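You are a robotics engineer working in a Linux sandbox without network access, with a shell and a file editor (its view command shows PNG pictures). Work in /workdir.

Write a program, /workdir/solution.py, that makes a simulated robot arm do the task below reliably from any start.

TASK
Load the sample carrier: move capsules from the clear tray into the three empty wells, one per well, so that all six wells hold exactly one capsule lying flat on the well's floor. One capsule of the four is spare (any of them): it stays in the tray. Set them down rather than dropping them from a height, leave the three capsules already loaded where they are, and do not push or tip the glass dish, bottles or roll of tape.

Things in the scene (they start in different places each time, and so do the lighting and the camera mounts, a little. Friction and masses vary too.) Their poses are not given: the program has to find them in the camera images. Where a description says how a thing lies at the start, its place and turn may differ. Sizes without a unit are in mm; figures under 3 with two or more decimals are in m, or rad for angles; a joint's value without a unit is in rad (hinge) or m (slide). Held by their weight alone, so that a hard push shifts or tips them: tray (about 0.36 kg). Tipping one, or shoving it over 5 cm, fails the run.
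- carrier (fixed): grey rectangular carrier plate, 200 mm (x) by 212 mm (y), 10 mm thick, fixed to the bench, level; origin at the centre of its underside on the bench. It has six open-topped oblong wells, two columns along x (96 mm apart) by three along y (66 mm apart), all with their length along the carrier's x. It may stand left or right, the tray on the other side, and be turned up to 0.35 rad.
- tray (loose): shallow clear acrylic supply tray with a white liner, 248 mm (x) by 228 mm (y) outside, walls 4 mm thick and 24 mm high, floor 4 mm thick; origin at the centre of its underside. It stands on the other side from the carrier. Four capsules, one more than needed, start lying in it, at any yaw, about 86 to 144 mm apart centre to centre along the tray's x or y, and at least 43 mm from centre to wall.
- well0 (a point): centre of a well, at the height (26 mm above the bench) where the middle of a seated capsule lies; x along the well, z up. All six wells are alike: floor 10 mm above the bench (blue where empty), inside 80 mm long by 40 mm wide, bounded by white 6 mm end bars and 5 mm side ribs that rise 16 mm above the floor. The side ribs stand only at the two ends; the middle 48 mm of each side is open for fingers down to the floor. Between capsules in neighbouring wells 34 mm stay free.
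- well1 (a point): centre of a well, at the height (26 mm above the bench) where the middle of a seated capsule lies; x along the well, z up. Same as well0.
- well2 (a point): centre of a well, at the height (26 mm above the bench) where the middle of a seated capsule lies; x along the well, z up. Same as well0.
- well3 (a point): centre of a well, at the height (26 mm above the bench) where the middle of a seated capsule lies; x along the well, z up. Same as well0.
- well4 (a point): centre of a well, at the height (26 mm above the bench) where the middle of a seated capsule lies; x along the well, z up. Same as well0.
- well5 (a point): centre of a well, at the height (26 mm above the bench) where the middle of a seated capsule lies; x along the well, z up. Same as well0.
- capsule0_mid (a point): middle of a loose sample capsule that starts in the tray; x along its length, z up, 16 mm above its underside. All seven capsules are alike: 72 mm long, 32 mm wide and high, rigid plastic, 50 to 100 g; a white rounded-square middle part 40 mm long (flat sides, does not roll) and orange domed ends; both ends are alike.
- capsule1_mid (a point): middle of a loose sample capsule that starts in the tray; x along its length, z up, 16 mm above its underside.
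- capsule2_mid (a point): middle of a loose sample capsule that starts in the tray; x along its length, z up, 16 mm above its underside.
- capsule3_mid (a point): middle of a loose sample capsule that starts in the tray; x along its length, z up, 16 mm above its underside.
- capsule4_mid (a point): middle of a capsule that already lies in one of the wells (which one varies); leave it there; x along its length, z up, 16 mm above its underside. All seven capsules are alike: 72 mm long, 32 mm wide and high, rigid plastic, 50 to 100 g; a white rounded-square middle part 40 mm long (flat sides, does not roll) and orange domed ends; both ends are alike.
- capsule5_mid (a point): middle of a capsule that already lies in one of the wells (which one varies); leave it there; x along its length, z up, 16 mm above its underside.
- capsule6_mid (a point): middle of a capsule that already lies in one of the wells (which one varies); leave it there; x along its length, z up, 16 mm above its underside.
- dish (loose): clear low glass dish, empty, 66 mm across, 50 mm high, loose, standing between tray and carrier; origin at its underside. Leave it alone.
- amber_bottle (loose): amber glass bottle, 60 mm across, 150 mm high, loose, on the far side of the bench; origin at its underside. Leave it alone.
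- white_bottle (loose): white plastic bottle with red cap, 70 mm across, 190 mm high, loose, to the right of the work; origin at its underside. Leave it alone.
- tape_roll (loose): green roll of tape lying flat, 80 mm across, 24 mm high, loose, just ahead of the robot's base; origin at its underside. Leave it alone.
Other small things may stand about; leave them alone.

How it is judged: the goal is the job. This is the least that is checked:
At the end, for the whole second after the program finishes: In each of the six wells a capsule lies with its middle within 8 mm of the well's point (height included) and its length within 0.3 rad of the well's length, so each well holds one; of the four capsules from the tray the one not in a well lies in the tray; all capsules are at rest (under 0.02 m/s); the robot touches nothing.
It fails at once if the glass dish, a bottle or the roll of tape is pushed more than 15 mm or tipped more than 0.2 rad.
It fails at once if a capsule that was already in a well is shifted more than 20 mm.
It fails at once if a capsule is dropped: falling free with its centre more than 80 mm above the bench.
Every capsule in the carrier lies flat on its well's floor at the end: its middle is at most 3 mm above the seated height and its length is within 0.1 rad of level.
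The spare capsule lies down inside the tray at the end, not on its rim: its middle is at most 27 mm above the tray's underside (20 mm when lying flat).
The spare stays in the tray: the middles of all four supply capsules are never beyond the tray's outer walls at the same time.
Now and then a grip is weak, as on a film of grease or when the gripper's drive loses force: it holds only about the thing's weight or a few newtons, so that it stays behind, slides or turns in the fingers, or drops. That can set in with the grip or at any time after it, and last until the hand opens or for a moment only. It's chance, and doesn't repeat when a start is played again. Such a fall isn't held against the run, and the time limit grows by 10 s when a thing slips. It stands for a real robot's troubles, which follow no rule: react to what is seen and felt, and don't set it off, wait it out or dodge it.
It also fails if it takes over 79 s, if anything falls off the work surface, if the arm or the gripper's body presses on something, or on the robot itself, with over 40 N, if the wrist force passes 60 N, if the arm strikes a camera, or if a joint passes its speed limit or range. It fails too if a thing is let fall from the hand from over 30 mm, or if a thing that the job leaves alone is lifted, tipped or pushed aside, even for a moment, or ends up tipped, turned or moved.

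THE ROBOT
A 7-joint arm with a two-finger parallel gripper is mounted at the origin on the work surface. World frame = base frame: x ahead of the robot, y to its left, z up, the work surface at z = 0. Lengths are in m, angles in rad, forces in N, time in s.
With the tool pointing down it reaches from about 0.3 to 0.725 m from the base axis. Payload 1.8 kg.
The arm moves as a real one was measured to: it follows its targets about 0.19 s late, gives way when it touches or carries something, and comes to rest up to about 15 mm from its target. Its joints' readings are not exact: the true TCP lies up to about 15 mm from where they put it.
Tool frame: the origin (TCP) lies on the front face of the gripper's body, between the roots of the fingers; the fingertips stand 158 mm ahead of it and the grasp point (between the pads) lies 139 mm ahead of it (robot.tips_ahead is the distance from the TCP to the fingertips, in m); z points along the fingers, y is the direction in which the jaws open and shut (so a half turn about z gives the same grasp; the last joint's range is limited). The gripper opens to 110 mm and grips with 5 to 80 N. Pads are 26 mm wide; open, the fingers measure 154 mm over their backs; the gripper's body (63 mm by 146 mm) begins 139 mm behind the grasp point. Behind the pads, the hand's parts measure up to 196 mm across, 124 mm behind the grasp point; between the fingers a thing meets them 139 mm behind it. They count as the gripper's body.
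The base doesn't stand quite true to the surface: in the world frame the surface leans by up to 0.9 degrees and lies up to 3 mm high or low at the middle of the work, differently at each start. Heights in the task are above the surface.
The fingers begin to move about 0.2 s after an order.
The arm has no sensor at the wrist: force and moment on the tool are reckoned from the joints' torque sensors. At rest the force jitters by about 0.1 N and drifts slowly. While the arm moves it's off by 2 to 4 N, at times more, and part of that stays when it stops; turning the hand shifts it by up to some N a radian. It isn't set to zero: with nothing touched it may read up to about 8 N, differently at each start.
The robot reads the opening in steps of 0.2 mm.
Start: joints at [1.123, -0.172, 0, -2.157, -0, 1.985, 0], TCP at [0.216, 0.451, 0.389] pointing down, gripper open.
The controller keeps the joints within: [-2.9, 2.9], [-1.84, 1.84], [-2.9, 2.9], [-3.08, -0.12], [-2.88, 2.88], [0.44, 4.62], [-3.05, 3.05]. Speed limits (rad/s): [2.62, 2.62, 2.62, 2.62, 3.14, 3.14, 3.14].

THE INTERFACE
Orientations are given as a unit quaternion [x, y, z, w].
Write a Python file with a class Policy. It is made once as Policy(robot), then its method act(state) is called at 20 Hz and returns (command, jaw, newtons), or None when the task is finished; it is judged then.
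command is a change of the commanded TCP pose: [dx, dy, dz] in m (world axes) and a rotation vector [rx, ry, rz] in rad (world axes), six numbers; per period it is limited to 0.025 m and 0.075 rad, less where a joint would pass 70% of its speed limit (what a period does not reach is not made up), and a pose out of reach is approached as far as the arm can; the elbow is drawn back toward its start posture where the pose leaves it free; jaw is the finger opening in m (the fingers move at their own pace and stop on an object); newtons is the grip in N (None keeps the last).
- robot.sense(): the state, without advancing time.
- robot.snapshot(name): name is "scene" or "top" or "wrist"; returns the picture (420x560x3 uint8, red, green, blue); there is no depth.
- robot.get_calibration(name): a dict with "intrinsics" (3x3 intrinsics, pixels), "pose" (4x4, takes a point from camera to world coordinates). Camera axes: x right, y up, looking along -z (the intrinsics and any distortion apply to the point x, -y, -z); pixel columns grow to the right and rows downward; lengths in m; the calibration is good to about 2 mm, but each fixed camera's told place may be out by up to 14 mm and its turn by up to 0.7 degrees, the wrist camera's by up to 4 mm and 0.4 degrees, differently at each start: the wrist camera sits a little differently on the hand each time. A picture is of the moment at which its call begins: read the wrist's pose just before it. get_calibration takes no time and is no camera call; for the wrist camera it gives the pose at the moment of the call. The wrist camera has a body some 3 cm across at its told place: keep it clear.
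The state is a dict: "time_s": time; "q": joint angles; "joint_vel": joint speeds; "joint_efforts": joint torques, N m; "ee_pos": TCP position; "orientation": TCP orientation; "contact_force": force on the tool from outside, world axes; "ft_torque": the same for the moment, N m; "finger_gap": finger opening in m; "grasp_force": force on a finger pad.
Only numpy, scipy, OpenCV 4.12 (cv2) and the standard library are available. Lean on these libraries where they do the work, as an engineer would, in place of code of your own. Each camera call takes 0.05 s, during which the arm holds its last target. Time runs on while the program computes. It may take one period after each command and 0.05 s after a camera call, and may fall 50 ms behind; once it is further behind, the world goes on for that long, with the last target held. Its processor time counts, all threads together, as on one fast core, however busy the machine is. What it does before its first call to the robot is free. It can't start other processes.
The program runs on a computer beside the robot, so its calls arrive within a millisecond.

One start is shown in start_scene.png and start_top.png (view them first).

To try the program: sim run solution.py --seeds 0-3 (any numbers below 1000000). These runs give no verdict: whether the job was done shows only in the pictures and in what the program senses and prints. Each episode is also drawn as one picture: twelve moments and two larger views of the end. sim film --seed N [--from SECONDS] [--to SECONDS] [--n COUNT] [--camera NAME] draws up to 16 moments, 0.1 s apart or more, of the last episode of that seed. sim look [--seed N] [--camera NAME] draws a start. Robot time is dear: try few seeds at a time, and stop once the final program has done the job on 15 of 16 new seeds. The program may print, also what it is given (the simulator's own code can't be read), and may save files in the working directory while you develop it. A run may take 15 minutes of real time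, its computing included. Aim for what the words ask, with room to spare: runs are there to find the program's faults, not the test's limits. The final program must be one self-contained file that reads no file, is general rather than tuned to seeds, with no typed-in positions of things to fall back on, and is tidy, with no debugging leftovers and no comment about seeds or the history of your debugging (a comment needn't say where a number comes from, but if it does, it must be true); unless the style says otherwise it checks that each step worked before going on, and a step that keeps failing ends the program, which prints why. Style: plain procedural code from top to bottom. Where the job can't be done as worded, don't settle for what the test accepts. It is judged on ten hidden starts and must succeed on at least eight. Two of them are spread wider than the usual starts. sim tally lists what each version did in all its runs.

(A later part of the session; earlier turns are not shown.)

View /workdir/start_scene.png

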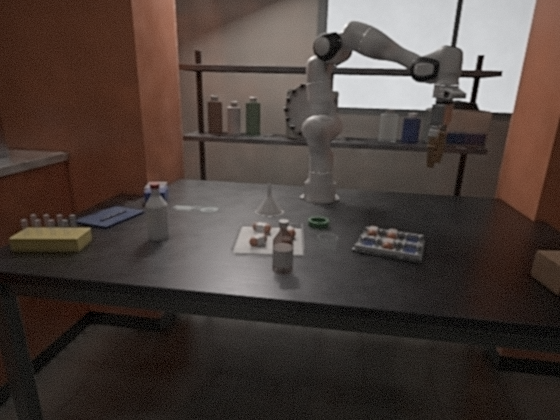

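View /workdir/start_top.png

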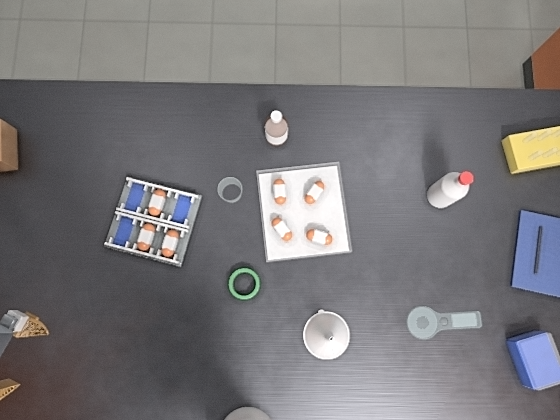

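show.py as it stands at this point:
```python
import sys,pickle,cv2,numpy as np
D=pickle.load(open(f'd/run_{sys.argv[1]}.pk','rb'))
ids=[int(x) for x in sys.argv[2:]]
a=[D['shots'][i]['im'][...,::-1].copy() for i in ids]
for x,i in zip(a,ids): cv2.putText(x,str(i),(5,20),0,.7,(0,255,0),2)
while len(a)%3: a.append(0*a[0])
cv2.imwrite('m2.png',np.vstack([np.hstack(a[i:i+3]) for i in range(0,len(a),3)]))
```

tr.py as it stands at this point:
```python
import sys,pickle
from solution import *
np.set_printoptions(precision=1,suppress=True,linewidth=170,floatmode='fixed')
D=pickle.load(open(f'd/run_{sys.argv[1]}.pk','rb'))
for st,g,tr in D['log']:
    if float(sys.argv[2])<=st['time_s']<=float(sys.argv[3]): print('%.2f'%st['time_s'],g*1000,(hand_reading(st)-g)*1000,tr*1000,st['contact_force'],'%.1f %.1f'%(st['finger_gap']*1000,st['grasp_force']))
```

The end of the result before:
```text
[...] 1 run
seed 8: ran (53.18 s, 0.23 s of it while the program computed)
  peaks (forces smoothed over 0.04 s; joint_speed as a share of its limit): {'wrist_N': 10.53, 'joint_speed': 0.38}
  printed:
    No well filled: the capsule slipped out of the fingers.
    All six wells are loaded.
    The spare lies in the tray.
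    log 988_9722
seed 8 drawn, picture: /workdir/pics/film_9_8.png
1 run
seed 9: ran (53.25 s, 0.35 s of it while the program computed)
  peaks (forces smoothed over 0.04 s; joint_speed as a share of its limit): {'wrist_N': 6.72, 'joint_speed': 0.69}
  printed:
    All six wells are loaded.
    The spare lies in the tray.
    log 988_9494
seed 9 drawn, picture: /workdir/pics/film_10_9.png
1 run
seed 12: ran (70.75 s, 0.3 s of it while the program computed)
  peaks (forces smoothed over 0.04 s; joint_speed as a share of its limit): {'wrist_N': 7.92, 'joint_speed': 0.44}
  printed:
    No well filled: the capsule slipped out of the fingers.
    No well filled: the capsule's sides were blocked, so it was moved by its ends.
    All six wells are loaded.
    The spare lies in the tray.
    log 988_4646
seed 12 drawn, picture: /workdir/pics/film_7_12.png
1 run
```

```bash
cd /workdir; for t in 3452 9722 9494 4646; do echo == $t; grep -E "FORCED|lower|held|stock|choose|grasp_goal|PICK|PLACE|place_goal" d/run_988_$t.txt;  tail -12 d/run_988_$t.txt | grep -E "^ +[0-9] "; done; python3 show.py 988_9494 5 6 7 10 11 12; cp m2.png m.png; python3 show.py 988_9722 5 6 7 8 9 10 14 15 16
```

View /workdir/m.png

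View /workdir/m2.png

```text
== 3452
  5.3 stock # 3 empty [2, 3, 5] strays 0 
  5.3 choose 0.056 0 0
  5.3 grasp_goal [619.  196.1  29.   33.6  -3.3]
  7.3 grasp_goal [615.2 200.1  26.9  34.2   2. ]
  9.5 lower False 1.05 want 33.9 [616.2 199.9  35.7 345.8  10.8] goal [615.2 200.1  33.9 342.    0. ]
 10.6 PICK None
 11.9 FORCED DROP [0.489  0.0137 0.098  0.1354 0.0243]
 12.4 PLACE the capsule slipped out of the fingers
 13.7 stock # 5 empty [2, 3, 5] strays 1 
 13.7 choose 0.056 0 0
 13.7 grasp_goal [ 489.7 -106.6   32.5  -13.3    0.4]
 15.2 grasp_goal [ 492.  -100.2   24.5  -12.9    1.5]
 17.5 lower False 1.05 want 31.5 [ 492.  -100.    33.5 -128.3   11.8] goal [ 492.  -100.2   31.5 -128.6    0. ]
 18.7 PICK None
 20.5 held [  -0.7   -0.2 -151.4   -0.4    0.2] gap 0.030046 # 7
 20.5 place_goal [ 575.9 -373.    44.6 -200.6    0. ]
 21.9 held [  -0.6   -0.4 -151.     0.8   -0. ] gap 0.030046 # 8
 21.9 place_goal [ 576.  -372.5   43.9 -211.7    0. ]
 23.8 lower True 0.85 want 28.9 [ 576.4 -373.6   43.2 -213.3    8.6] goal [ 576.  -372.5   43.  -211.7    0. ]
 24.3 PLACE None
 26.2 stock # 9 empty [2, 5] strays 0 
 28.3 stock # 10 empty [2, 5] strays 0 
 28.3 choose 0.056 0 0
 28.3 grasp_goal [613.4 128.7  30.   15.9  -3.7]
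 30.1 grasp_goal [611.8 133.4  28.4  15.5  -0.2]
 32.4 lower False 1.05 want 35.4 [612.9 133.9  36.8 154.2  10.3] goal [611.8 133.4  35.4 155.3   0. ]
 33.3 FORCED DROP [ 0.6186  0.1348  0.0545  0.1485 -0.011 ]
 33.5 PICK None
 33.8 PLACE the capsule slipped out of the fingers
 35.1 stock # 12 empty [2, 5] strays 0 
 35.1 choose 0.056 0 0
 35.1 grasp_goal [496.1 202.3  30.1 -35.5  -1.3]
 36.7 grasp_goal [493.7 207.4  29.  -35.1   0.2]
 38.9 lower False 1.05 want 36.0 [ 493.9  207.7   37.9 -351.8   12. ] goal [ 493.7  207.4   36.  -350.6    0. ]
 40.1 PICK None
 42.8 held [  -0.5   -0.3 -146.7    0.2    2.7] gap 0.030046 # 14
 42.8 place_goal [ 602.4 -242.1   42.4 -204.     0. ]
 44.2 held [  -0.4   -0.5 -146.7    0.3    0.8] gap 0.030046 # 15
 44.2 place_goal [ 602.5 -241.7   41.9 -206.     0. ]
 46.1 lower True 0.85 want 26.9 [ 603.  -243.    40.6 -206.8    9.4] goal [ 602.5 -241.7   40.7 -206.     0. ]
 46.6 PLACE None
 48.7 stock # 16 empty [2] strays 0 
 50.7 stock # 17 empty [2] strays 0 
 50.7 choose 0.048 0 0
 50.7 grasp_goal [ 503.8   87.3   25.5 -134.1   -1.9]
 52.8 grasp_goal [ 504.8   93.5   25.1 -133.7    2.1]
 54.6 lower False 1.05 want 32.1 [  504.2    92.9    32.6 -1338.3    14.5] goal [  504.8    93.5    32.1 -1337.1     0. ]
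 55.7 PICK None
 58.2 held [  -0.4   -0.3 -143.     0.5    2.6] gap 0.030408 # 19
 58.2 place_goal [ 508.5 -223.6   37.6 -206.9    0. ]
 59.6 held [   0.1   -0.6 -142.1    0.3    1.9] gap 0.030408 # 20
 59.6 place_goal [ 508.2 -222.9   36.1 -203.5    0. ]
 61.6 lower True 0.85 want 21.1 [ 509.9 -223.8   35.3 -209.     9.5] goal [ 508.2 -222.9   35.4 -203.5    0. ]
 62.1 PLACE None
 63.8 stock # 21 empty [] strays 0 
 65.8 stock # 22 empty [] strays 0 
        5 [-0.2 -2.9  0.9  0.3  1.7] 
        4 [-0.7 -0.2 -0.3  0.7  2.7] 
        3 [-0.  -0.5  1.4 -0.2  1.9] 
        2 [ 2.2 -2.5  0.6  1.   4.6] 
        1 [ 0.8 -0.4  2.   1.6  4.5] 
        0 [1.  0.7 2.3 0.2 4.3]
== 9722
  3.6 stock # 3 empty [0, 2, 3] strays 0 
  3.6 choose 0.056 0 0
  3.6 grasp_goal [ 547.6 -204.    23.9    8.9   -0.8]
  5.6 grasp_goal [ 546.9 -197.9   23.4    9.4    2.6]
  7.9 lower False 1.05 want 30.4 [ 547.6 -199.    31.9   95.8    6.4] goal [ 546.9 -197.9   30.4   93.5    0. ]
  9.1 PICK None
 10.6 FORCED DROP [0.4609 0.1146 0.0982 0.1536 0.0217]
 11.1 PLACE the capsule slipped out of the fingers
 12.3 stock # 5 empty [0, 2, 3] strays 1 
 12.3 choose 0.042 0 0
 12.3 grasp_goal [ 438.9  167.6   38.8 -105.2   -0.9]
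 14.2 grasp_goal [ 438.3  170.6   33.9 -104.9    1.6]
 16.2 lower False 1.05 want 40.9 [  437.4   170.5    41.6 -1047.1    15.1] goal [  438.3   170.6    40.9 -1049.1     0. ]
 17.3 PICK None
 18.9 held [  -1.     0.1 -148.3   -0.3    0.5] gap 0.030046 # 7
 18.9 place_goal [411.9 294.4  42.1 189.5   0. ]
 20.3 held [  -0.9    0.  -148.1   -0.7   -0. ] gap 0.030046 # 8
 20.3 place_goal [411.5 294.7  41.4 192.6   0. ]
 21.9 lower True 0.8 want 26.4 [411.5 295.1  41.9 194.1  12.7] goal [411.5 294.7  41.8 192.6   0. ]
 22.3 PLACE None
 24.1 stock # 9 empty [0, 3] strays 0 
 26.5 stock # 10 empty [0, 3] strays 0 
 26.5 choose 0.056 0 0
 26.5 grasp_goal [ 466.1 -261.    26.3   17.4    1.8]
 27.6 grasp_goal [ 467.2 -257.2   25.    17.8    2.6]
 29.5 lower False 1.05 want 32.0 [ 466.8 -256.7   33.9  179.9   17.8] goal [ 467.2 -257.2   32.   177.8    0. ]
 30.7 PICK None
 32.4 FORCED DROP [ 0.5086  0.1407  0.1024  0.1809 -0.022 ]
 33.1 PLACE the capsule slipped out of the fingers
 34.5 stock # 12 empty [0] strays 0 
 36.8 stock # 13 empty [0] strays 0 
 36.8 choose 0.056 0 0
 36.8 grasp_goal [ 546.5 -320.4   28.2  -41.2    0.4]
 38.6 grasp_goal [ 547.8 -313.9   25.   -40.7    2.5]
 40.9 lower False 1.05 want 32.0 [ 548.9 -313.9   33.4 -406.3   10.2] goal [ 547.8 -313.9   32.  -406.7    0. ]
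 42.1 PICK None
 44.5 held [   0.5    0.2 -144.6   -0.9    2. ] gap 0.030227 # 15
 44.5 place_goal [437.2 161.7  37.7 194.4   0. ]
 45.5 held [   0.6    0.2 -144.3   -0.7    1. ] gap 0.030227 # 16
 45.5 place_goal [436.9 162.7  37.  192.6   0. ]
 47.4 lower True 0.85 want 22.0 [437.  163.   37.2 196.5   9.3] goal [436.9 162.7  36.9 192.6   0. ]
 47.9 PLACE None
 49.6 stock # 17 empty [] strays 0 
 51.8 stock # 18 empty [] strays 0 
        3 [ 2.5  3.7  3.4 -7.9  1.9] 
        5 [-0.8 -1.9  5.   0.3  3.1] 
        4 [-0.6 -0.3  4.7 -0.1  0.1] 
        1 [ 2.   4.   3.8 -0.8  1.1] 
        2 [ 1.7 -1.9  6.5  0.7  3.6] 
        0 [ 1.8  0.4  3.5 -0.4  2.7]
== 9494
  5.1 stock # 3 empty [1, 2, 5] strays 0 
  5.1 choose 0.056 0 0
  5.1 grasp_goal [557.  158.6  20.7 -83.5   0.6]
  6.7 grasp_goal [555.4 162.9  21.4 -82.5   1.5]
  9.4 lower False 1.05 want 30.4 [ 552.6  165.3   37.9 -823.2  448.7] goal [ 555.4  162.9   30.4 -824.9  450. ]
 10.6 PICK None
 12.8 held [   9.7   -0.2 -154.3   -0.8  -34.6] gap 0.029503 # 5
 12.8 place_goal [ 533.8 -218.3   51.9  189.8  300. ]
 14.5 held [   9.4   -0.2 -155.1   -0.1  -34.4] gap 0.029503 # 6
 14.5 place_goal [ 534.3 -218.5   52.1  180.2  300. ]
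 16.5 lower True 0.9 want 37.1 [ 533.9 -218.2   51.5  179.8  302.2] goal [ 534.3 -218.5   51.2  180.2  300. ]
 16.9 PLACE None
 18.9 stock # 7 empty [2, 5] strays 0 
 20.8 stock # 8 empty [2, 5] strays 0 
 20.8 choose 0.056 0 0
 20.8 grasp_goal [519.2 254.5  20.5  97.3  -0. ]
 22.1 grasp_goal [516.5 256.7  21.3  97.1   0.6]
 24.9 lower False 1.05 want 30.3 [ 517.7  256.1   34.6  970.  -529.7] goal [ 516.5  256.7   30.3  971.4 -600. ]
 26.1 PICK None
 28.3 held [  -6.4   -0.4 -146.5   -0.3   52. ] gap 0.030046 # 10
 28.3 place_goal [ 530.4 -150.2   46.5  184.9 -300. ]
 30.0 held [  -6.3   -0.5 -146.1   -0.9   51.9] gap 0.030046 # 11
 30.0 place_goal [ 530.7 -148.6   45.7  190.1 -300. ]
 31.9 lower True 0.8 want 30.7 [ 532.6 -149.9   47.5  189.9 -219.9] goal [ 530.7 -148.6   47.6  190.1 -300. ]
 32.4 PLACE None
 34.2 stock # 12 empty [5] strays 0 
 36.0 stock # 13 empty [5] strays 0 
 36.0 choose 0.056 0 0
 36.0 grasp_goal [615.8 273.3  21.8 -21.7  -1.1]
 37.9 grasp_goal [610.8 277.9  21.2 -21.1   0.9]
 40.4 lower False 1.05 want 30.2 [ 608.7  277.2   36.9 -212.   319. ] goal [ 610.8  277.9   30.2 -211.5  250. ]
 41.6 PICK None
 43.6 held [   3.8   -0.1 -154.6    0.2  -32.3] gap 0.029865000000000003 # 15
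 43.6 place_goal [ 621.5 -133.2   49.9  178.9  300. ]
 45.3 held [   3.5    0.3 -154.4   -2.1  -30.5] gap 0.029865000000000003 # 16
 45.3 place_goal [ 621.9 -134.    49.6  198.3  300. ]
 47.3 lower True 0.95 want 34.6 [ 621.8 -134.1   46.1  198.4  375.4] goal [ 621.9 -134.    46.1  198.3  300. ]
 47.8 PLACE None
 50.0 stock # 17 empty [] strays 0 
 51.9 stock # 18 empty [] strays 2 
        5 [ 1.2 -2.2  2.1  0.1  3.1] 
        4 [-0.4 -0.1  1.2 -1.4  2.3] 
        3 [-0.3  0.6  1.8 -1.7  1.5] 
        1 [ 2.4 -1.   1.4 -3.   4.2] 
        2 [ 0.1 -2.7  2.4 -1.7  5.6] 
        0 [ 0.6  0.4  1.2 -1.1  3.3]
== 4646
  5.4 stock # 3 empty [0, 2, 3] strays 0 
  5.4 choose 0.056 0 0
  5.4 grasp_goal [605.9 145.5  28.3 -45.6  -2. ]
  7.2 grasp_goal [604.  149.1  22.8 -44.6   1.6]
  9.4 lower False 1.05 want 29.8 [ 604.4  149.8   32.  -446.9    7.9] goal [ 604.   149.1   29.8 -446.     0. ]
 10.6 PICK None
 11.6 FORCED DROP [ 0.6119  0.012   0.1049 -0.3974 -0.0184]
 12.1 PLACE the capsule slipped out of the fingers
 13.4 stock # 5 empty [0, 2, 3] strays 1 
 13.4 choose 0.056 0 0
 13.4 grasp_goal [631.2 -98.7  37.6 -90.   -1.1]
 15.2 grasp_goal [633.7 -91.2  30.9 -90.6  -1.4]
 17.5 lower False 1.05 want 37.9 [634.1 -90.5  39.4 666.4   2.7] goal [633.7 -91.2  37.9 664.8   0. ]
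 18.6 PICK None
 20.6 lower True 0.8 want 19.2 [633.5 -91.2  39.4 664.9   4.1] goal [633.7 -91.2  39.2 664.8   0. ]
 23.2 stock # 7 empty [0, 2, 3] strays 1 
 23.2 choose 0.056 0 0
 23.2 grasp_goal [633.5 -96.2  37.8 -90.5  -1.1]
 24.8 grasp_goal [634.2 -92.3  29.6 -89.7  -0.5]
 27.0 lower False 1.05 want 36.6 [ 635.4  -92.    38.5 -898.3    1.6] goal [ 634.2  -92.3   36.6 -897.     0. ]
 28.2 PICK None
 30.0 held [  -2.9   -0.2 -152.2    0.3    0.9] gap 0.030046 # 9
 30.0 place_goal [ 607.1 -365.4   49.2 -245.7    0. ]
 31.4 held [  -2.7    0.1 -152.1   -0.4   -0.4] gap 0.030046 # 10
 31.4 place_goal [ 606.9 -365.2   49.3 -239.7    0. ]
 33.2 lower True 0.75 want 34.3 [ 607.6 -364.7   51.2 -242.6   12. ] goal [ 606.9 -365.2   51.4 -239.7    0. ]
 33.7 PLACE None
 35.6 stock # 11 empty [0, 2] strays 0 
 38.0 stock # 12 empty [0, 2] strays 0 
 38.0 choose 0.056 0 0
 38.0 grasp_goal [529.8 255.1  25.6 -92.9  -2.6]
 39.3 grasp_goal [527.7 259.   24.3 -92.1  -1.6]
 41.6 lower False 1.05 want 31.3 [ 528.7  257.7   33.6 -922.     1.9] goal [ 527.7  259.    31.3 -921.2    0. ]
 42.7 PICK None
 46.1 held [  -2.8   -0.1 -146.5   -0.5    0. ] gap 0.030227 # 14
 46.1 place_goal [ 514.4 -345.1   48.2 -235.8    0. ]
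 47.5 held [  -2.8   -0.1 -146.5   -0.2    0.1] gap 0.030227 # 15
 47.5 place_goal [ 514.6 -344.7   47.  -236.9    0. ]
 49.4 lower True 0.9 want 32.0 [ 515.1 -345.3   44.6 -240.2    7.7] goal [ 514.6 -344.7   44.3 -236.9    0. ]
 49.9 PLACE None
 51.7 stock # 16 empty [2] strays 0 
 54.1 stock # 17 empty [2] strays 0 
 54.1 choose 0.048 0 0
 54.1 grasp_goal [502.5 145.2  24.  -31.6  -0.6]
 55.2 grasp_goal [502.  147.2  22.7 -30.7  -0.3]
 57.5 lower False 1.05 want 29.7 [ 501.4  147.8   32.1 -307.    14.7] goal [ 502.   147.2   29.7 -306.9    0. ]
 58.6 PICK None
 61.0 held [  -0.    -0.1 -145.4   -0.6   -1.3] gap 0.030408 # 19
 61.0 place_goal [ 542.7 -214.1   44.9 -234.4    0. ]
 62.4 held [  -0.1   -0.3 -145.3   -0.6   -1.2] gap 0.030408 # 20
 62.4 place_goal [ 542.8 -213.6   44.1 -233.4    0. ]
 64.7 lower False 1.3 want 29.1 [ 544.9 -214.7   37.8 -236.9    5.2] goal [ 542.8 -213.6   29.1 -233.4    0. ]
 65.2 PLACE None
 67.0 stock # 21 empty [] strays 0 
 69.3 stock # 22 empty [] strays 0 
        5 [-0.9 -0.9 -0.1 -0.7 -0.1] 
        4 [-0.8 -0.1  1.1 -1.   0.1] 
        3 [-0.8  1.8  2.3 -1.   0.2] 
        2 [ 1.7 -2.  -0.2 -0.3  3.1] 
        1 [ 0.6 -0.3 -0.1 -1.6  1.3] 
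        0 [ 1.8 -0.2  2.  -0.8 -0.3]
```

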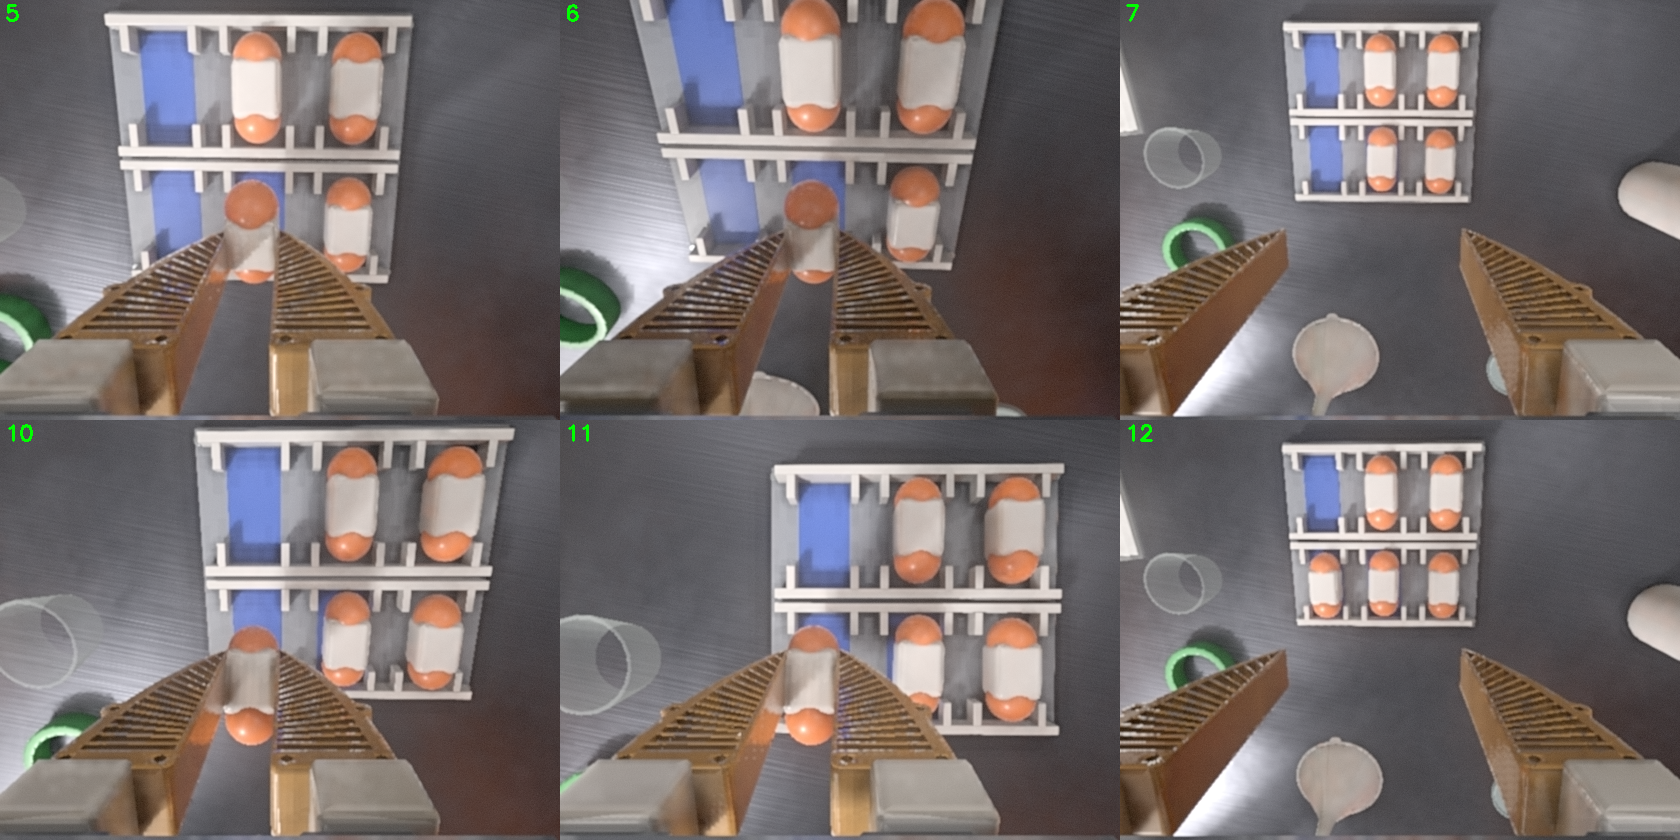

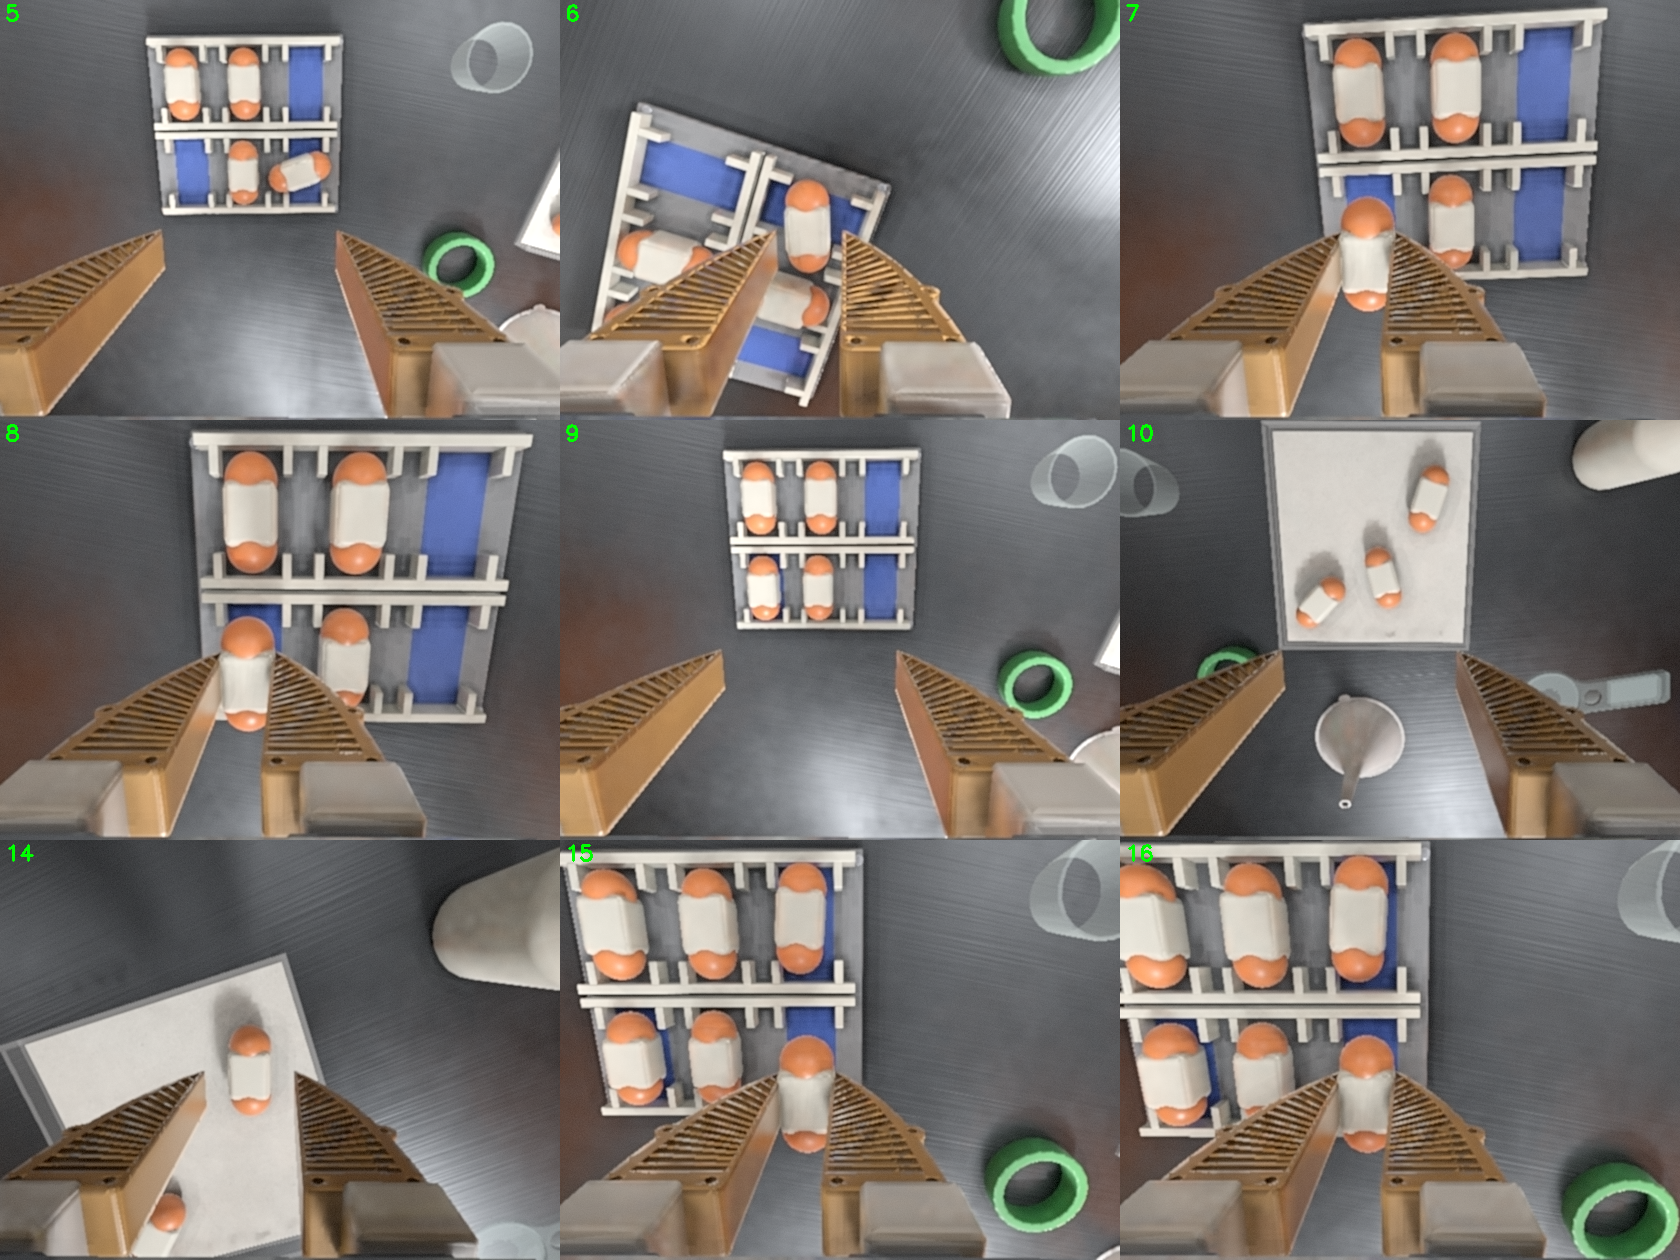

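```bash
cd /workdir; python3 tr.py 988_4646 63.2 65.4; echo; python3 tr.py 988_4646 48.8 49.9; tail -6 d/run_988_9494.txt
```

```text
63.24 [ 542.8 -213.6   66.1 -233.4    0.0] [ 0.0  1.9 -1.1  1.2 12.5] [  5.8  -1.4  -0.8 -15.1   0.0] [ 1.9  5.6 -2.0] 30.4 25.4
63.29 [ 542.8 -213.6   66.1 -233.4    0.0] [ 0.1  1.6 -0.9  0.7 12.1] [  5.8  -1.6  -0.7 -15.2   0.0] [ 1.4  5.7 -1.8] 30.4 25.4
63.34 [ 542.8 -213.6   66.1 -233.4    0.0] [ 0.2  1.1 -0.7 -0.1 11.6] [  5.8  -1.7  -0.6 -15.1   0.0] [ 1.7  5.7 -1.7] 30.4 25.4
63.39 [ 542.8 -213.6   66.1 -233.4    0.0] [ 0.3  0.5 -0.5 -1.1 11.1] [  5.8  -1.8  -0.6 -15.0   0.0] [ 1.8  5.6 -1.6] 30.4 25.4
63.44 [ 542.8 -213.6   64.1 -233.4    0.0] [ 0.3 -0.1  1.7 -2.1 10.7] [  5.7  -1.7  -0.6 -14.8   0.0] [ 1.9  5.7 -1.4] 30.4 25.4
63.49 [ 542.8 -213.6   62.1 -233.4    0.0] [ 0.3 -0.5  3.8 -2.9 10.4] [  5.7  -1.7  -0.6 -14.4   0.0] [ 1.9  5.6 -1.5] 30.4 25.4
63.54 [ 542.8 -213.6   60.1 -233.4    0.0] [ 0.2 -0.8  5.8 -3.4 10.3] [  5.7  -1.6  -0.6 -14.0   0.0] [ 2.0  5.5 -1.6] 30.4 25.4
63.59 [ 542.8 -213.6   58.1 -233.4    0.0] [ 0.2 -0.8  7.7 -3.6 10.4] [  5.6  -1.5  -0.6 -13.6   0.0] [ 2.1  5.6 -1.5] 30.4 25.4
63.64 [ 542.8 -213.6   56.1 -233.4    0.0] [ 0.2 -0.6  9.5 -3.3 10.6] [  5.6  -1.4  -0.6 -13.2   0.0] [ 2.0  5.4 -1.3] 30.4 25.4
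63.69 [ 542.8 -213.6   54.1 -233.4    0.0] [ 0.4 -0.2 10.9 -2.8 10.6] [  5.6  -1.4  -0.6 -12.8   0.0] [ 2.1  5.6 -1.2] 30.4 25.4
63.74 [ 542.8 -213.6   52.1 -233.4    0.0] [ 0.7  0.1 11.9 -2.1 10.4] [  5.5  -1.4  -0.6 -12.6   0.0] [ 1.9  5.7 -0.6] 30.4 25.4
63.79 [ 542.8 -213.6   50.1 -233.4    0.0] [ 1.1  0.5 12.6 -1.4 10.2] [  5.3  -1.5  -0.6 -12.4   0.0] [ 2.2  5.4 -0.4] 30.4 25.4
63.84 [ 542.8 -213.6   48.1 -233.4    0.0] [ 1.5  0.7 12.8 -0.8 10.1] [  5.2  -1.6  -0.6 -12.3   0.0] [ 2.5  5.9 -0.2] 30.4 25.4
63.89 [ 542.8 -213.6   46.1 -233.4    0.0] [ 1.7  0.8 12.8 -0.5 10.1] [  5.0  -1.7  -0.6 -12.3   0.0] [ 3.0  6.1 -0.0] 30.4 25.4
63.94 [ 542.8 -213.6   44.1 -233.4    0.0] [ 1.9  0.7 12.6 -0.5 10.3] [  4.7  -1.7  -0.6 -12.2   0.0] [ 3.1  5.6 -0.7] 30.4 25.4
63.99 [ 542.8 -213.6   42.1 -233.4    0.0] [ 1.9  0.5 12.4 -0.8 10.6] [  4.5  -1.8  -0.6 -12.1   0.0] [ 2.5  6.0 -0.3] 30.4 25.4
64.04 [ 542.8 -213.6   40.1 -233.4    0.0] [ 1.9  0.1 12.1 -1.3 10.9] [  4.3  -1.8  -0.6 -12.0   0.0] [ 2.6  5.8 -0.5] 30.4 25.4
64.09 [ 542.8 -213.6   38.1 -233.4    0.0] [ 1.9 -0.3 11.9 -2.0 11.2] [  4.0  -1.8  -0.6 -11.7   0.0] [ 2.5  6.1 -0.7] 30.4 25.4
64.14 [ 542.8 -213.6   36.1 -233.4    0.0] [ 1.8 -0.8 11.7 -2.6 11.4] [  3.8  -1.7  -0.6 -11.4   0.0] [ 2.7  5.6 -0.6] 30.4 25.4
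64.19 [ 542.8 -213.6   34.1 -233.4    0.0] [ 1.6 -1.1 11.5 -3.2 11.5] [  3.6  -1.6  -0.6 -11.0   0.0] [ 3.1  6.0 -0.9] 30.4 25.4
64.24 [ 542.8 -213.6   32.4 -233.4    0.0] [ 1.5 -1.3 11.2 -3.6 11.6] [  3.5  -1.4  -0.6 -10.6   0.0] [ 2.9  5.5 -1.0] 30.4 25.4
64.29 [ 542.8 -213.6   30.9 -233.4    0.0] [ 1.4 -1.2 10.7 -3.6 11.5] [  3.3  -1.3  -0.6 -10.2   0.0] [2.4 6.1 1.6] 30.4 25.4
64.34 [ 542.8 -213.6   29.6 -233.4    0.0] [ 1.6 -1.1 10.7 -3.3 10.6] [ 3.1 -1.1 -0.6 -9.7  0.0] [2.0 5.2 2.2] 30.4 25.4
64.39 [ 542.8 -213.6   29.1 -233.4    0.0] [ 1.7 -1.1 10.5 -3.3  9.8] [ 2.9 -1.0 -0.6 -9.4  0.0] [2.5 5.3 2.3] 30.6 25.4
64.44 [ 542.8 -213.6   29.1 -233.4    0.0] [ 1.9 -1.1 10.1 -3.3  9.0] [ 2.7 -0.8 -0.6 -9.0  0.0] [2.3 5.2 2.6] 30.6 25.4
64.49 [ 542.8 -213.6   29.1 -233.4    0.0] [ 1.9 -1.1  9.7 -3.3  8.2] [ 2.4 -0.7 -0.6 -8.6  0.0] [2.1 5.1 2.5] 30.6 25.4
64.54 [ 542.8 -213.6   29.1 -233.4    0.0] [ 2.0 -1.1  9.3 -3.3  7.2] [ 2.2 -0.6 -0.6 -8.2  0.0] [2.4 5.0 2.3] 30.6 25.5
64.59 [ 542.8 -213.6   29.1 -233.4    0.0] [ 2.0 -1.1  9.0 -3.4  6.4] [ 2.0 -0.4 -0.6 -7.8  0.0] [2.2 5.0 2.6] 30.6 25.5
64.64 [ 542.8 -213.6   29.1 -233.4    0.0] [ 2.1 -1.1  8.8 -3.4  5.8] [ 1.7 -0.3 -0.6 -7.3  0.0] [2.1 5.1 3.1] 30.6 25.5
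64.69 [ 542.8 -213.6   29.1 -233.4    0.0] [ 2.1 -1.1  8.7 -3.5  5.4] [ 1.5 -0.2 -0.6 -6.9  0.0] [2.0 5.2 3.4] 30.6 25.5
64.74 [ 542.8 -213.6   29.1 -233.4    0.0] [ 2.1 -1.1  8.7 -3.5  5.2] [ 1.5 -0.2 -0.6 -6.9  0.0] [1.9 4.9 3.3] 30.6 25.5
64.79 [ 542.8 -213.6   29.1 -233.4    0.0] [ 2.1 -1.1  8.6 -3.6  5.1] [ 1.5 -0.2 -0.6 -6.9  0.0] [2.0 5.2 3.4] 30.6 25.5
64.84 [ 542.8 -213.6   29.1 -233.4    0.0] [ 2.1 -1.1  8.6 -3.7  5.0] [ 1.5 -0.2 -0.6 -6.9  0.0] [2.2 5.0 3.6] 30.6 25.5
64.89 [ 542.8 -213.6   29.1 -233.4    0.0] [ 2.1 -1.1  8.6 -3.8  5.0] [ 1.5 -0.2 -0.6 -6.9  0.0] [1.9 5.1 3.4] 30.6 25.4
64.94 [ 542.8 -213.6   29.1 -233.4    0.0] [ 2.1 -1.1  8.6 -3.8  5.0] [ 1.5 -0.2 -0.6 -6.9  0.0] [1.9 5.1 3.6] 30.6 25.4
64.99 [ 542.8 -213.6   29.1 -233.4    0.0] [ 2.1 -0.9  8.5 -3.6  5.2] [ 1.5 -0.2 -0.6 -6.9  0.0] [2.6 6.5 1.4] 38.6 1.0
65.04 [ 542.8 -213.6   29.1 -233.4    0.0] [ 2.3  0.2  8.2 -2.1  5.6] [ 1.5 -0.2 -0.6 -6.9  0.0] [2.6 6.8 2.4] 43.4 1.5
65.09 [ 542.8 -213.6   29.1 -233.4    0.0] [ 2.7  1.5  8.2 -0.1  5.6] [ 1.5 -0.2 -0.6 -6.9  0.0] [1.9 6.1 2.2] 45.1 1.6
65.14 [ 542.8 -213.6   29.1 -233.4    0.0] [3.0 2.2 8.2 1.0 5.5] [ 1.5 -0.2 -0.6 -6.9  0.0] [1.5 5.6 2.4] 45.6 1.6
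65.19 [ 542.8 -213.6   30.6 -233.4    0.0] [3.0 2.1 6.7 0.9 5.5] [ 1.1 -0.4 -1.2 -7.0  0.0] [1.6 5.4 2.5] 45.8 1.6
65.24 [ 542.8 -213.6   34.8 -233.4    0.0] [2.9 1.9 2.5 0.5 5.5] [ 0.8 -0.7 -1.2 -7.1  0.0] [2.0 6.3 2.2] 46.0 1.6
65.29 [ 542.8 -213.6   41.6 -233.4    0.0] [ 2.9  1.9 -4.3  0.3  5.5] [ 0.4 -0.9 -1.2 -7.1  0.0] [2.2 6.3 2.5] 46.0 1.6
65.34 [ 542.8 -213.6   50.4 -233.4    0.0] [  2.8   1.9 -13.2   0.2   5.6] [ 0.1 -1.1 -1.2 -7.2  0.0] [2.2 6.4 2.3] 46.0 1.8
65.39 [ 542.8 -213.6   60.6 -233.4    0.0] [  2.8   1.7 -23.3  -0.1   5.5] [-0.2 -1.3 -1.2 -7.2  0.0] [2.1 7.0 2.1] 46.0 1.6

48.84 [ 514.6 -344.7   55.0 -236.9    0.0] [ 0.9  1.4 11.4 -0.6  8.2] [  2.2  -3.0  -1.6 -10.7   0.0] [ 1.5  6.1 -0.1] 30.2 30.0
48.89 [ 514.6 -344.7   53.0 -236.9    0.0] [ 1.3  1.5 12.3 -0.3  7.7] [  2.0  -3.2  -1.6 -10.7   0.0] [1.8 6.1 0.5] 30.2 30.0
48.94 [ 514.6 -344.7   51.0 -236.9    0.0] [ 1.5  1.3 12.7 -0.3  7.4] [  1.8  -3.3  -1.6 -10.7   0.0] [0.9 6.5 0.5] 30.2 30.0
48.99 [ 514.6 -344.7   49.0 -236.9    0.0] [ 1.6  1.0 12.8 -0.7  7.3] [  1.7  -3.5  -1.6 -10.6   0.0] [1.2 6.6 0.7] 30.2 30.0
49.04 [ 514.6 -344.7   47.0 -236.9    0.0] [ 1.5  0.5 12.6 -1.4  7.4] [  1.5  -3.5  -1.6 -10.4   0.0] [1.8 6.4 0.4] 30.2 30.0
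49.09 [ 514.6 -344.7   45.0 -236.9    0.0] [ 1.3 -0.0 12.3 -2.3  7.6] [  1.3  -3.5  -1.6 -10.1   0.0] [1.9 6.4 0.1] 30.2 30.0
49.14 [ 514.6 -344.7   43.0 -236.9    0.0] [ 1.0 -0.6 11.9 -3.2  7.8] [ 1.2 -3.4 -1.6 -9.7  0.0] [2.0 6.2 0.1] 30.2 30.0
49.19 [ 514.6 -344.7   41.0 -236.9    0.0] [ 0.7 -0.9 11.5 -4.0  8.0] [ 1.1 -3.3 -1.6 -9.3  0.0] [ 2.4  6.4 -0.0] 30.2 30.0
49.24 [ 514.6 -344.7   39.0 -236.9    0.0] [ 0.4 -1.1 11.2 -4.5  8.3] [ 1.1 -3.2 -1.6 -8.7  0.0] [2.0 6.5 0.2] 30.2 30.0
49.29 [ 514.6 -344.7   37.0 -236.9    0.0] [ 0.2 -1.1 11.0 -4.7  8.4] [ 1.1 -3.1 -1.6 -8.1  0.0] [2.0 6.5 0.4] 30.2 30.0
49.34 [ 514.6 -344.7   35.2 -236.9    0.0] [ 0.1 -0.9 10.6 -4.6  8.5] [ 1.1 -3.0 -1.6 -7.6  0.0] [2.5 6.2 0.2] 30.2 30.0
49.39 [ 514.6 -344.7   44.3 -236.9    0.0] [ 0.1 -0.5  0.0 -4.0  8.8] [ 1.1 -3.0 -1.6 -7.6  0.0] [-0.8  7.9 12.1] 30.2 30.0
49.44 [ 514.6 -344.7   44.3 -236.9    0.0] [ 0.5 -0.6  0.2 -3.3  7.7] [ 1.1 -3.0 -1.6 -7.6  0.0] [1.3 7.2 4.8] 30.2 30.0
49.49 [ 514.6 -344.7   44.3 -236.9    0.0] [ 0.7 -0.6  0.2 -2.8  7.3] [ 1.1 -3.0 -1.6 -7.6  0.0] [1.0 7.1 4.6] 30.2 30.0
49.54 [ 514.6 -344.7   44.3 -236.9    0.0] [ 0.7 -0.6  0.3 -2.6  7.2] [ 1.1 -3.0 -1.6 -7.6  0.0] [1.4 7.1 2.7] 30.2 30.0
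49.59 [ 514.6 -344.7   44.3 -236.9    0.0] [ 0.7 -0.6  0.3 -2.7  7.2] [ 1.1 -3.0 -1.6 -7.6  0.0] [1.4 7.1 2.8] 30.2 30.0
49.64 [ 514.6 -344.7   44.3 -236.9    0.0] [ 0.7 -0.6  0.3 -2.7  7.1] [ 1.1 -3.0 -1.6 -7.6  0.0] [1.5 7.2 3.0] 30.2 30.0
49.69 [ 514.6 -344.7   44.3 -236.9    0.0] [ 0.7 -0.7  0.4 -2.7  6.9] [ 1.1 -3.0 -1.6 -7.6  0.0] [2.0 6.9 0.5] 38.4 0.0
49.74 [ 514.6 -344.7   44.3 -236.9    0.0] [ 0.8 -0.5  0.4 -2.6  6.9] [ 1.1 -3.0 -1.6 -7.6  0.0] [2.1 6.9 0.6] 43.3 0.0
49.79 [ 514.6 -344.7   44.3 -236.9    0.0] [ 1.0 -0.3  0.3 -2.3  6.7] [ 1.1 -3.0 -1.6 -7.6  0.0] [2.0 7.1 0.4] 45.1 0.0
49.84 [ 514.6 -344.7   44.3 -236.9    0.0] [ 1.1 -0.0  0.3 -1.9  6.6] [ 1.1 -3.0 -1.6 -7.6  0.0] [2.2 7.0 0.7] 45.6 0.0
49.89 [ 514.6 -344.7   44.3 -236.9    0.0] [ 1.3  0.2  0.3 -1.7  6.6] [ 1.1 -3.0 -1.6 -7.6  0.0] [ 2.0  6.8 -0.1] 46.0 0.0
 51.9 settle (0.008,) 0.2 [-3.9  1.5 -1.7 -1.7 65.9] trim [  0.9  -7.7  -9.5 -20.    0. ]
 51.9 tray [595.6 208.4   9.8  27.1  -0. ]
 51.9 stock # 18 empty [] strays 2 
        None [654.8 196.   23.7  11.2  -0.4] 
        None [ 620.6 -131.9   39.9   20.4   -3.9] 
        None [ 525.1 -149.7   39.    11.8    3.7]
```

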